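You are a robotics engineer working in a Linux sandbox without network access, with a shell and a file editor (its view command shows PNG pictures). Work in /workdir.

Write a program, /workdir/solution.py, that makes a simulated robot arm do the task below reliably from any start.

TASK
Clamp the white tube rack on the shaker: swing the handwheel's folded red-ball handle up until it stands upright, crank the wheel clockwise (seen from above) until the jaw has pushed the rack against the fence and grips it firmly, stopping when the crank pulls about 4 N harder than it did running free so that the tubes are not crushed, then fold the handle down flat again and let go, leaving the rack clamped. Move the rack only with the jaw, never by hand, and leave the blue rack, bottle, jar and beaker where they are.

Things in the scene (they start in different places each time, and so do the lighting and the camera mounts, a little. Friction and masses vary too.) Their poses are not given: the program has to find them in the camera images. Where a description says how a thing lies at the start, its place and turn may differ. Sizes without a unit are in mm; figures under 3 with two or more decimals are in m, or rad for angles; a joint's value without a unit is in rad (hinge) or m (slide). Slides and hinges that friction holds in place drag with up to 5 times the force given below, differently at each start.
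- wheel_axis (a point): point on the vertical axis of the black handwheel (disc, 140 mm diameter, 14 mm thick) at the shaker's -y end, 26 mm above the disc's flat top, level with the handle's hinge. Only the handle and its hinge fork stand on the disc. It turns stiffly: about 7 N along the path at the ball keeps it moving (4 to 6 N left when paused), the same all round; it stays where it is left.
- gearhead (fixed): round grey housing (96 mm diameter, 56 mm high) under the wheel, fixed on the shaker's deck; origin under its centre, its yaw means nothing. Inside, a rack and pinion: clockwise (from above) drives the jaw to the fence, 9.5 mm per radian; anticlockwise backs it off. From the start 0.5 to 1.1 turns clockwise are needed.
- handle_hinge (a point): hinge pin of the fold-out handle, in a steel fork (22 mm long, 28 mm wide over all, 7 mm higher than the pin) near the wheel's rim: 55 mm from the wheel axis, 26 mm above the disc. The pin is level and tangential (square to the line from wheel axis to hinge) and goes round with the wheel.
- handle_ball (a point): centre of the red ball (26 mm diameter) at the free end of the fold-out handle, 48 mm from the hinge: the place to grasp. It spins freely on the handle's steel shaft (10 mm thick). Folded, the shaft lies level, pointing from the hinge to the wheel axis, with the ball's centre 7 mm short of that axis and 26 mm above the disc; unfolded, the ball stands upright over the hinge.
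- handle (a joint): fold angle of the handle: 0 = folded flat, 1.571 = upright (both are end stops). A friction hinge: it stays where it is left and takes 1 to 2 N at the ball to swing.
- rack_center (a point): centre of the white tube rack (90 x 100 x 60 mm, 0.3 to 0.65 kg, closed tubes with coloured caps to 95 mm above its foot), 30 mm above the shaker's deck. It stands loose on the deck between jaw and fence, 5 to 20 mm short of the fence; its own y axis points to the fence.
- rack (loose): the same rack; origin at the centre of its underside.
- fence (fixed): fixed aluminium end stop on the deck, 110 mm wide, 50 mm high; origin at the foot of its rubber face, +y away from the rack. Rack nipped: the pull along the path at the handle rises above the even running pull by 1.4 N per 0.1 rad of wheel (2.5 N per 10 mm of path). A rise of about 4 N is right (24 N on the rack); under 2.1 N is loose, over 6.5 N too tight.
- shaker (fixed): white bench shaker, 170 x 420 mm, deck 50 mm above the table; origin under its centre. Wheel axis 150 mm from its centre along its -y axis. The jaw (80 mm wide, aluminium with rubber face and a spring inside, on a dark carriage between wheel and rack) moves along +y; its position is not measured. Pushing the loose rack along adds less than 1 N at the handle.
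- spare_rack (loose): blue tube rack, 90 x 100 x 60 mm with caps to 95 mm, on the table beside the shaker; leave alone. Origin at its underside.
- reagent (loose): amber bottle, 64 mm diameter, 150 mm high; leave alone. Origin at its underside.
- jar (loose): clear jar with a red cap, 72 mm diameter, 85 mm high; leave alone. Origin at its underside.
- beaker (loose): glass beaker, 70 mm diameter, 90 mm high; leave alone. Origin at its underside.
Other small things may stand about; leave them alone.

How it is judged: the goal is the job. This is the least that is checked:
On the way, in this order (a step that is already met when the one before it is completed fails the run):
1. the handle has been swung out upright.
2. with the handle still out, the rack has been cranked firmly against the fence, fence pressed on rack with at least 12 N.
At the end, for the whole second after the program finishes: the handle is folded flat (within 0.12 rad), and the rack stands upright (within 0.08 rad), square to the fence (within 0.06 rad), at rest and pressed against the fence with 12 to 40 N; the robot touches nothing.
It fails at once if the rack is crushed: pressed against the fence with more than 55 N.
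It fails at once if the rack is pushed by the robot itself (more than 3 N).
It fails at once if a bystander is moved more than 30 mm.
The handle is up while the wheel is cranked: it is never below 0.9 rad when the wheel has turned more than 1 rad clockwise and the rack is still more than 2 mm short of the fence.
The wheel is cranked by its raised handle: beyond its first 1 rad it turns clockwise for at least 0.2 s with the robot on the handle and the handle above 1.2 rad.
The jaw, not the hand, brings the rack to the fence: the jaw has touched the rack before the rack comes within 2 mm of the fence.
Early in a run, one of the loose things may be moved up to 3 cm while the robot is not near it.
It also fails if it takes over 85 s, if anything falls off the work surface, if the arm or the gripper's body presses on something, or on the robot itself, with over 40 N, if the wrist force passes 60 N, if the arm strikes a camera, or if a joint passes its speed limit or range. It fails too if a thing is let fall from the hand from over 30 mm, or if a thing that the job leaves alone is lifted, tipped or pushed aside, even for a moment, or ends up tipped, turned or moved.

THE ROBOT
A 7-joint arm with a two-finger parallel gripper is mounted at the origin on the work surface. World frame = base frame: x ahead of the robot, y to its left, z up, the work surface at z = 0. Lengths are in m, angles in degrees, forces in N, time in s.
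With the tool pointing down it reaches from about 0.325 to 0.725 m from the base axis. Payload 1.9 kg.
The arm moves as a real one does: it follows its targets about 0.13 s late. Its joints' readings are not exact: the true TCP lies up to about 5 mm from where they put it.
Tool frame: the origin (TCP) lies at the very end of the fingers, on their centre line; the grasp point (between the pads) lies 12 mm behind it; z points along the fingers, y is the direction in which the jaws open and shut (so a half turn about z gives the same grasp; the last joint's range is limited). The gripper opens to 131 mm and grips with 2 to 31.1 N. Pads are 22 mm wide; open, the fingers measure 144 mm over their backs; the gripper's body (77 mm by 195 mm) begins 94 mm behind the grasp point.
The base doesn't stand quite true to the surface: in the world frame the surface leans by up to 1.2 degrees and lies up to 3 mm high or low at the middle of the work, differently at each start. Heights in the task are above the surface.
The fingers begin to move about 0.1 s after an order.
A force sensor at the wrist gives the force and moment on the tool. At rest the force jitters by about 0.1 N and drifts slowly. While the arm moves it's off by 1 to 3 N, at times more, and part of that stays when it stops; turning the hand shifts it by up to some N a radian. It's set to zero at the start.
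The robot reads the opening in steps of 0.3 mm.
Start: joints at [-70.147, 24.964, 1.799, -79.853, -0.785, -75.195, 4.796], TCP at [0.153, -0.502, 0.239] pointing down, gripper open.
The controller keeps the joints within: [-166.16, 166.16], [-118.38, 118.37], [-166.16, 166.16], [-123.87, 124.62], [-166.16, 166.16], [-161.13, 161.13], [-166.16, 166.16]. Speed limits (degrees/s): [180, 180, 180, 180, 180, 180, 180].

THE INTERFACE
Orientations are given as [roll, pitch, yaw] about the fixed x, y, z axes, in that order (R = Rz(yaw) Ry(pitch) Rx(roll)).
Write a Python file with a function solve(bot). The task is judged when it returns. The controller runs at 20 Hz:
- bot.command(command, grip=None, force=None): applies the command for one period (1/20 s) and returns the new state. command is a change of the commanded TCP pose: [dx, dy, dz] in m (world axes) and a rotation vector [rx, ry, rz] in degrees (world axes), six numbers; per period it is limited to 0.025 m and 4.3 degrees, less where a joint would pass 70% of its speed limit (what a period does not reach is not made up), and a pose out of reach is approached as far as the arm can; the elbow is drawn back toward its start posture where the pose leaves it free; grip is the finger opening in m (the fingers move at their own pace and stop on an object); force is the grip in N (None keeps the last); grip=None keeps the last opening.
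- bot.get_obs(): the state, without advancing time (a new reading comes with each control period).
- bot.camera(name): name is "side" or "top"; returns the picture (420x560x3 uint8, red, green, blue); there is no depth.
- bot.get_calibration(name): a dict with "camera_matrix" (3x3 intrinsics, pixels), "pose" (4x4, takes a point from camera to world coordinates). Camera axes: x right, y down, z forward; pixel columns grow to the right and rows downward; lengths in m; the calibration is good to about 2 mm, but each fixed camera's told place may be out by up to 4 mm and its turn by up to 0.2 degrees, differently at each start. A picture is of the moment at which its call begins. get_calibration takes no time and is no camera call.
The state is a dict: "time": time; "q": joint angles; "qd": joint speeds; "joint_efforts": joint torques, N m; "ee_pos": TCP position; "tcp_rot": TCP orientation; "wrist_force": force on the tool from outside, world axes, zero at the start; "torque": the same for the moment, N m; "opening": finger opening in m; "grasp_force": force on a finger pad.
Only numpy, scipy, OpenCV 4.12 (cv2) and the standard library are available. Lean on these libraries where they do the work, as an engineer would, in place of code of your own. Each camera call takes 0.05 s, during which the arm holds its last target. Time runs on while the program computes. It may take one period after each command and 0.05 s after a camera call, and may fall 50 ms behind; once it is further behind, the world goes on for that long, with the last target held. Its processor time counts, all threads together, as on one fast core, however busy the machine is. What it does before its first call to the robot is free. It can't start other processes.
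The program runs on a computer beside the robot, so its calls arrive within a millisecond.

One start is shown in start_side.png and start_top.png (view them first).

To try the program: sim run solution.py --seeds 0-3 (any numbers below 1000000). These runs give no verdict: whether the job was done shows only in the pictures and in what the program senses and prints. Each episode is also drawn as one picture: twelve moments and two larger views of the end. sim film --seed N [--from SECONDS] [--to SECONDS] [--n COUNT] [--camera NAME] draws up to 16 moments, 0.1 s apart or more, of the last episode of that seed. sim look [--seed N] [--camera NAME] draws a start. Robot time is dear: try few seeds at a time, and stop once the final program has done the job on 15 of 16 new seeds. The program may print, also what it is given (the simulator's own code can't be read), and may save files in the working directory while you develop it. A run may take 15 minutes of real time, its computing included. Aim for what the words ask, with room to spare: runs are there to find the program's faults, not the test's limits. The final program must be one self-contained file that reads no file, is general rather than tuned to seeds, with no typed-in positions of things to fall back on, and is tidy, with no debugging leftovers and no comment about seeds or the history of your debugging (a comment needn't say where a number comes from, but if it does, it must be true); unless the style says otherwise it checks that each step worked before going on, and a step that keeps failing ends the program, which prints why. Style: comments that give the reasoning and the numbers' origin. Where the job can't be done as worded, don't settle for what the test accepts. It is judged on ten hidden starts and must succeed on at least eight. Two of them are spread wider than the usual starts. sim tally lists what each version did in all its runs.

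View /workdir/start_side.png

View /workdir/start_top.png

```bash
cd /workdir; ls -la; sim --help; sim run --help; sim look --help; sim film --help; nproc; python3 -c "import cv2,scipy,numpy;print(cv2.__version__,scipy.__version__,numpy.__version__)"
```

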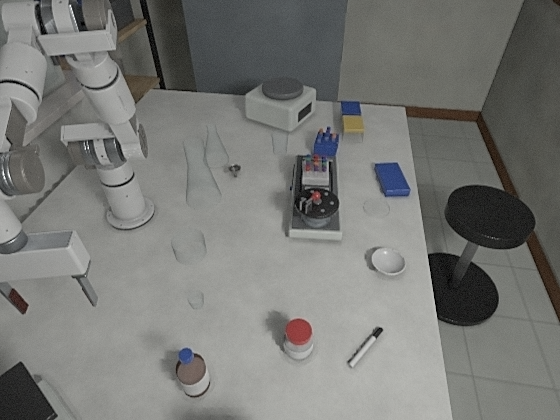

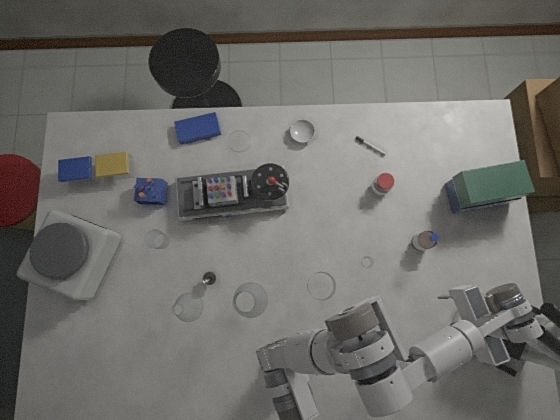

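```text
total 652
drwxr-xr-x  3 agent agent   4096 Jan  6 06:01 .
drwxr-xr-x 23 root  root    4096 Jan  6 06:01 ..
drwxr-xr-x  2 agent agent   4096 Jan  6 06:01 pics
-rw-r--r--  1 agent agent 326488 Jan  1  1970 start_side.png
-rw-r--r--  1 agent agent 325024 Jan  1  1970 start_top.png
usage: sim [-h] {run,look,film,tally} ...

positional arguments:
  {run,look,film,tally}

options:
  -h, --help            show this help message and exit
usage: sim run [-h] [--seeds SEEDS] [--film] program

positional arguments:
  program

options:
  -h, --help     show this help message and exit
  --seeds SEEDS
  --film
usage: sim look [-h] [--seed SEED] [--camera CAMERA]

options:
  -h, --help       show this help message and exit
  --seed SEED
  --camera CAMERA
usage: sim film [-h] [--seed SEED] [--from START] [--to STOP] [--n N]
                [--camera CAMERA]

options:
  -h, --help       show this help message and exit
  --seed SEED
  --from START
  --to STOP
  --n N
  --camera CAMERA
4
4.12.0 1.16.1 2.3.5
```

```bash
cd /workdir; mkdir -p data; cat > cap.py <<'E'
import numpy as np, pickle, time
def solve(bot):
    d={'obs':bot.get_obs()}
    for n in ('top','side'):
        d[n]=[bot.camera(n) for _ in range(6)]
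        d[n+'_cal']=bot.get_calibration(n)
    print(d['obs'],d['top_cal'],d['side_cal'])
    pickle.dump(d,open('data/c_%d.pkl'%int(time.time()*1000),'wb'))
E
sim run cap.py --seeds 0-7; ls data pics; sim tally
```

```text
seed 0: ran (1.9 s)
  peaks (forces smoothed over 0.04 s; joint_speed as a share of its limit): {'wrist_N': 0.17, 'joint_speed': 0.0}
  printed:
    {'time': 0.0, 'q': array([-70.14349628,  25.48139806,   1.87810644, -80.21347886,
            -0.67957836, -75.19623935,   4.79673523]), 'qd': array([-0.1338487 , -0.61122264, -0.26904195,  0.28668742, -0.12026681,
            0.09850129,  0.01305886]), 'joint_efforts': array([-2.71260055e-01, -2.40762747e+01, -1.59738363e+00,  8.80313853e+00,
           -6.37701846e-01,  4.54463650e-03,  4.25108786e-02]), 'ee_pos': array([ 0.15266509, -0.49906716,  0.23151029]), 'tcp_rot': array([-179.9203179 ,    0.88738849,  -73.05921619]), 'wrist_force': array([0., 0., 0.]), 'torque': array([-0.00254341, -0.00164517, -0.00382569]), 'grasp_force': 0.0, 'opening': 0.131246} {'camera_matrix': array([[369.67778232,   0.        , 283.65833272],
           [  0.        , 369.67778232, 210.52065562],
           [  0.        ,   0.        ,   1.        ]]), 'pose': array([[-0.02194604, -0.97773541,  0.20869077,  0.25748543],
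           [-0.99967262,  0.02420715,  0.00828656, -0.02372893],
           [-0.01315388, -0.20844059, -0.97794657,  1.37459152],
           [ 0.        ,  0.        ,  0.        ,  1.        ]])} {'camera_matrix': array([[375.63192899,   0.        , 278.3179543 ],
           [  0.        , 375.63192899, 206.9189439 ],
           [  0.        ,   0.        ,   1.        ]]), 'pose': array([[ 0.97930237,  0.14089819, -0.14530854,  0.6948811 ],
           [ 0.20216553, -0.6461729 ,  0.73592777, -0.84708899],
           [ 0.00979645, -0.75007219, -0.66128341,  0.86289321],
           [ 0.        ,  0.        ,  0.        ,  1.        ]])}
seed 1: ran (1.9 s)
  peaks (forces smoothed over 0.04 s; joint_speed as a share of its limit): {'wrist_N': 0.02, 'joint_speed': 0.0}
  printed:
    {'time': 0.0, 'q': array([-70.15867291,  24.96509055,   1.86404556, -80.20648664,
            -0.68158452, -75.19432656,   4.79510311]), 'qd': array([-0.11347296, -0.00943259,  0.10740038,  0.09403413,  0.06004155,
            0.08413425,  0.06571817]), 'joint_efforts': array([ 3.30067604e-01, -2.57209361e+01, -1.32670733e+00,  8.76697850e+00,
           -5.94562908e-01,  2.10768462e-02,  4.20139223e-02]), 'ee_pos': array([ 0.15257017, -0.49959648,  0.23626347]), 'tcp_rot': array([-179.90117807,    0.36240594,  -73.08484098]), 'wrist_force': array([0., 0., 0.]), 'torque': array([ 0.00377522, -0.00863754,  0.0025555 ]), 'grasp_force': 0.0, 'opening': 0.131246} {'camera_matrix': array([[369.67778232,   0.        , 283.65833272],
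           [  0.        , 369.67778232, 210.52065562],
           [  0.        ,   0.        ,   1.        ]]), 'pose': array([[-3.79598668e-02, -9.79176420e-01,  1.99430656e-01,
             2.65119788e-01],
           [-9.99258078e-01,  3.84949951e-02, -1.19496229e-03,
             2.92236654e-03],
           [-6.50700323e-03, -1.99328055e-01, -9.79911213e-01,
             1.39894031e+00],
           [ 0.00000000e+00,  0.00000000e+00,  0.00000000e+00,
             1.00000000e+00]])} {'camera_matrix': array([[375.63192899,   0.        , 278.3179543 ],
           [  0.        , 375.63192899, 206.9189439 ],
           [  0.        ,   0.        ,   1.        ]]), 'pose': array([[ 0.98310621,  0.09430279, -0.1568731 ,  0.70871762],
           [ 0.17920511, -0.67034093,  0.72008928, -0.82192567],
           [-0.03725204, -0.7360367 , -0.67591587,  0.88160045],
           [ 0.        ,  0.        ,  0.        ,  1.        ]])}
seed 2: ran (1.9 s)
  peaks (forces smoothed over 0.04 s; joint_speed as a share of its limit): {'wrist_N': 0.13, 'joint_speed': 0.0}
  printed:
    {'time': 0.0, 'q': array([-70.13747256,  25.48129549,   1.8786471 , -79.86175154,
            -0.6771648 , -75.20249306,   4.79583434]), 'qd': array([-0.00667557, -0.1773383 , -0.01474703,  0.12154069, -0.06000658,
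            0.15846905,  0.0359995 ]), 'joint_efforts': array([-2.98961402e-01, -2.40603987e+01, -1.66656729e+00,  9.73023903e+00,
           -6.41589526e-01,  3.40908868e-02, -7.36155973e-03]), 'ee_pos': array([ 0.15366935, -0.50148951,  0.23357071]), 'tcp_rot': array([-179.88998477,    0.54317144,  -73.05701324]), 'wrist_force': array([0., 0., 0.]), 'torque': array([ 0.00095078,  0.00496027, -0.00270155]), 'grasp_force': 0.0, 'opening': 0.131246} {'camera_matrix': array([[369.67778232,   0.        , 283.65833272],
           [  0.        , 369.67778232, 210.52065562],
           [  0.        ,   0.        ,   1.        ]]), 'pose': array([[-9.05876457e-02, -9.72445867e-01,  2.14809019e-01,
             2.46737542e-01],
           [-9.95826887e-01,  9.08488290e-02, -8.67768450e-03,
            -8.27566329e-05],
           [-1.10765694e-02, -2.14698687e-01, -9.76617521e-01,
             1.39630690e+00],
           [ 0.00000000e+00,  0.00000000e+00,  0.00000000e+00,
             1.00000000e+00]])} {'camera_matrix': array([[375.63192899,   0.        , 278.3179543 ],
           [  0.        , 375.63192899, 206.9189439 ],
           [  0.        ,   0.        ,   1.        ]]), 'pose': array([[ 0.98085951,  0.14540136, -0.12951084,  0.68665414],
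           [ 0.19403946, -0.67446451,  0.71235266, -0.83267418],
           [ 0.01622658, -0.7238481 , -0.68976853,  0.8937595 ],
           [ 0.        ,  0.        ,  0.        ,  1.        ]])}
seed 3: ran (1.9 s)
  peaks (forces smoothed over 0.04 s; joint_speed as a share of its limit): {'wrist_N': 0.06, 'joint_speed': 0.0}
  printed:
    {'time': 0.0, 'q': array([-70.13018112,  24.96499012,   1.88585422, -80.20523432,
            -0.67499754, -75.19222967,   4.79616075]), 'qd': array([-0.09123791,  0.0472382 , -0.1135963 , -0.08314933, -0.05122108,
           -0.01999991, -0.01016663]), 'joint_efforts': array([-4.78706607e-01, -2.59080133e+01, -1.81481140e+00,  8.65094799e+00,
           -6.46796162e-01,  1.82196500e-02,  5.11681884e-02]), 'ee_pos': array([ 0.15305   , -0.49949736,  0.2362491 ]), 'tcp_rot': array([-179.88537526,    0.359974  ,  -73.03928084]), 'wrist_force': array([0., 0., 0.]), 'torque': array([-0.00251258, -0.00349293, -0.0053413 ]), 'grasp_force': 0.0, 'opening': 0.131246} {'camera_matrix': array([[369.67778232,   0.        , 283.65833272],
           [  0.        , 369.67778232, 210.52065562],
           [  0.        ,   0.        ,   1.        ]]), 'pose': array([[ 0.02311424, -0.97849603,  0.20496648,  0.23721756],
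           [-0.99967451, -0.02040749,  0.01531017, -0.0056535 ],
           [-0.01079809, -0.20525365, -0.97864924,  1.39132909],
           [ 0.        ,  0.        ,  0.        ,  1.        ]])} {'camera_matrix': array([[375.63192899,   0.        , 278.3179543 ],
           [  0.        , 375.63192899, 206.9189439 ],
           [  0.        ,   0.        ,   1.        ]]), 'pose': array([[ 0.9794521 ,  0.15452126, -0.1296023 ,  0.6569559 ],
           [ 0.19987431, -0.65800375,  0.72600367, -0.82048571],
           [ 0.0269042 , -0.73698999, -0.67536799,  0.86522126],
           [ 0.        ,  0.        ,  0.        ,  1.        ]])}
seed 4: ran (1.9 s)
  peaks (forces smoothed over 0.04 s; joint_speed as a share of its limit): {'wrist_N': 0.17, 'joint_speed': 0.0}
  printed:
    {'time': 0.0, 'q': array([-70.15742526,  25.48812117,   1.86694653, -80.21127731,
            -0.68154804, -75.19607463,   4.7943165 ]), 'qd': array([-0.0086389 , -0.61812595, -0.16047854,  0.31077063, -0.1063284 ,
            0.01776893,  0.02713115]), 'joint_efforts': array([ 2.75714714e-01, -2.43888578e+01, -1.44455659e+00,  8.76753089e+00,
           -6.39472825e-01,  4.80734167e-02, -1.80296602e-02]), 'ee_pos': array([ 0.15244108, -0.49913424,  0.23147261]), 'tcp_rot': array([-179.92711805,    0.89133689,  -73.08040526]), 'wrist_force': array([0., 0., 0.]), 'torque': array([ 0.00992103, -0.0071257 ,  0.01065405]), 'grasp_force': 0.0, 'opening': 0.131246} {'camera_matrix': array([[369.67778232,   0.        , 283.65833272],
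           [  0.        , 369.67778232, 210.52065562],
           [  0.        ,   0.        ,   1.        ]]), 'pose': array([[ 0.08037112, -0.97548383,  0.20487016,  0.25910412],
           [-0.99674224, -0.08004254,  0.00990427, -0.00647409],
           [ 0.00673687, -0.20499876, -0.97873905,  1.40509655],
           [ 0.        ,  0.        ,  0.        ,  1.        ]])} {'camera_matrix': array([[375.63192899,   0.        , 278.3179543 ],
           [  0.        , 375.63192899, 206.9189439 ],
           [  0.        ,   0.        ,   1.        ]]), 'pose': array([[ 0.96978002,  0.15654976, -0.18713336,  0.72041216],
           [ 0.24375783, -0.65448462,  0.71570385, -0.84616853],
           [-0.01043264, -0.73969051, -0.67286634,  0.90199799],
           [ 0.        ,  0.        ,  0.        ,  1.        ]])}
seed 5: ran (1.9 s)
  peaks (forces smoothed over 0.04 s; joint_speed as a share of its limit): {'wrist_N': 0.05, 'joint_speed': 0.0}
  printed:
    {'time': 0.0, 'q': array([-70.13885034,  24.96433372,   1.87846527, -80.20956312,
            -0.67776446, -75.20260644,   4.79419731]), 'qd': array([-0.14214598, -0.10842335, -0.03882933,  0.00445156, -0.03413742,
           -0.15206506, -0.04676343]), 'joint_efforts': array([-2.25317580e-01, -2.54786891e+01, -1.61551767e+00,  8.70667581e+00,
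           -6.66690966e-01,  1.26360609e-02,  6.12000545e-02]), 'ee_pos': array([ 0.15286176, -0.49944967,  0.23623796]), 'tcp_rot': array([-179.89232093,    0.37358602,  -73.05192056]), 'wrist_force': array([0., 0., 0.]), 'torque': array([-0.00083844,  0.00224424,  0.00359754]), 'grasp_force': 0.0, 'opening': 0.131246} {'camera_matrix': array([[369.67778232,   0.        , 283.65833272],
           [  0.        , 369.67778232, 210.52065562],
           [  0.        ,   0.        ,   1.        ]]), 'pose': array([[-9.51179079e-02, -9.74157510e-01,  2.04865150e-01,
             2.51405760e-01],
           [-9.95266391e-01,  9.71844089e-02,  2.56987540e-05,
            -9.92662538e-03],
           [-1.99347331e-02, -2.03892954e-01, -9.78790207e-01,
             1.38526564e+00],
           [ 0.00000000e+00,  0.00000000e+00,  0.00000000e+00,
             1.00000000e+00]])} {'camera_matrix': array([[375.63192899,   0.        , 278.3179543 ],
           [  0.        , 375.63192899, 206.9189439 ],
           [  0.        ,   0.        ,   1.        ]]), 'pose': array([[ 0.98454396,  0.10288061, -0.14173486,  0.67854597],
           [ 0.17439561, -0.65031423,  0.73937647, -0.84113909],
           [-0.0161047 , -0.75266658, -0.65820488,  0.87291627],
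           [ 0.        ,  0.        ,  0.        ,  1.        ]])}
seed 6: ran (1.9 s)
  peaks (forces smoothed over 0.04 s; joint_speed as a share of its limit): {'wrist_N': 0.16, 'joint_speed': 0.0}
  printed:
    {'time': 0.0, 'q': array([-70.15696756,  25.48274307,   1.86597552, -80.21340128,
            -0.68268458, -75.19745067,   4.7953478 ]), 'qd': array([ 0.02281014, -0.63656121, -0.16590737,  0.32565727, -0.09915437,
           -0.02866718,  0.01418433]), 'joint_efforts': array([ 2.06291396e-01, -2.41020269e+01, -1.38317795e+00,  8.79813895e+00,
           -6.68492167e-01,  2.57817235e-02,  9.95773622e-03]), 'ee_pos': array([ 0.15242357, -0.4991188 ,  0.23151094]), 'tcp_rot': array([-179.92865316,    0.88934167,  -73.08153859]), 'wrist_force': array([0., 0., 0.]), 'torque': array([0.0043647 , 0.00158836, 0.00202437]), 'grasp_force': 0.0, 'opening': 0.131246} {'camera_matrix': array([[369.67778232,   0.        , 283.65833272],
           [  0.        , 369.67778232, 210.52065562],
           [  0.        ,   0.        ,   1.        ]]), 'pose': array([[ 1.18003939e-02, -9.83509746e-01,  1.80469749e-01,
             2.98754498e-01],
           [-9.99930180e-01, -1.14945549e-02,  2.74042204e-03,
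            -1.74454791e-02],
           [-6.20812349e-04, -1.80489487e-01, -9.83576718e-01,
             1.39262061e+00],
           [ 0.00000000e+00,  0.00000000e+00,  0.00000000e+00,
             1.00000000e+00]])} {'camera_matrix': array([[375.63192899,   0.        , 278.3179543 ],
           [  0.        , 375.63192899, 206.9189439 ],
           [  0.        ,   0.        ,   1.        ]]), 'pose': array([[ 0.97195616,  0.16201559, -0.17044698,  0.70810304],
           [ 0.23497107, -0.63987727,  0.7316732 , -0.84180754],
           [ 0.00947732, -0.75120439, -0.66000163,  0.87824255],
           [ 0.        ,  0.        ,  0.        ,  1.        ]])}
seed 7: ran (1.9 s)
  peaks (forces smoothed over 0.04 s; joint_speed as a share of its limit): {'wrist_N': 0.13, 'joint_speed': 0.0}
  printed:
    {'time': 0.0, 'q': array([-70.13379408,  25.48115233,   1.88058247, -79.86321664,
            -0.67543142, -75.20412749,   4.79552342]), 'qd': array([-0.07724337, -0.21954916,  0.00466505,  0.12957863, -0.07802305,
            0.16132673, -0.02430041]), 'joint_efforts': array([-3.58729400e-01, -2.40843355e+01, -1.74626140e+00,  9.78197909e+00,
           -6.69500128e-01, -1.84624035e-02,  4.55634645e-02]), 'ee_pos': array([ 0.15371995, -0.50145392,  0.23356057]), 'tcp_rot': array([-179.88773162,    0.54630013,  -73.05168846]), 'wrist_force': array([0., 0., 0.]), 'torque': array([-0.00532787,  0.00356799,  0.00966592]), 'grasp_force': 0.0, 'opening': 0.131246} {'camera_matrix': array([[369.67778232,   0.        , 283.65833272],
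           [  0.        , 369.67778232, 210.52065562],
           [  0.        ,   0.        ,   1.        ]]), 'pose': array([[ 0.09836993, -0.9687433 ,  0.2277274 ,  0.22637231],
           [-0.99511533, -0.09384847,  0.03062589, -0.02934875],
           [-0.00829676, -0.22962769, -0.97324318,  1.37657314],
           [ 0.        ,  0.        ,  0.        ,  1.        ]])} {'camera_matrix': array([[375.63192899,   0.        , 278.3179543 ],
           [  0.        , 375.63192899, 206.9189439 ],
           [  0.        ,   0.        ,   1.        ]]), 'pose': array([[ 0.98442084,  0.10948692, -0.1375799 ,  0.6683565 ],
           [ 0.17554101, -0.6567061 ,  0.73343197, -0.85715478],
           [-0.01004835, -0.74615663, -0.66569461,  0.87790811],
           [ 0.        ,  0.        ,  0.        ,  1.        ]])}
8 run
data:
c_1799215338381.pkl
c_1799215338720.pkl
c_1799215338912.pkl
c_1799215339066.pkl
c_1799215351276.pkl
c_1799215351478.pkl
c_1799215352201.pkl
c_1799215352346.pkl

pics:
version 1, cap.py: 8 runs, on seeds 0-7; peak wrist force 0 N, highest fall 0 mm, largest shift of a thing to be left alone 0 mm
The program as it stands hasn't run.
```

```bash
cd /workdir; cat > v.py <<'E'
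import numpy as np,cv2,pickle,glob
D=[pickle.load(open(f,'rb')) for f in sorted(glob.glob('data/c_*'))]
for n in('top','side'):
    ims=[np.mean(d[n],0).astype(np.uint8)[...,::-1] for d in D]
    cv2.imwrite(f'all_{n}.png',np.vstack([np.hstack(ims[i:i+3]+[ims[0]*0]*(3-len(ims[i:i+3]))) for i in (0,3,6)]))
print(np.std(np.array(D[0]['top'],float),0).mean())
E
python3 v.py
```

View /workdir/all_top.png

View /workdir/all_side.png

```text
2.4293981013395434
```

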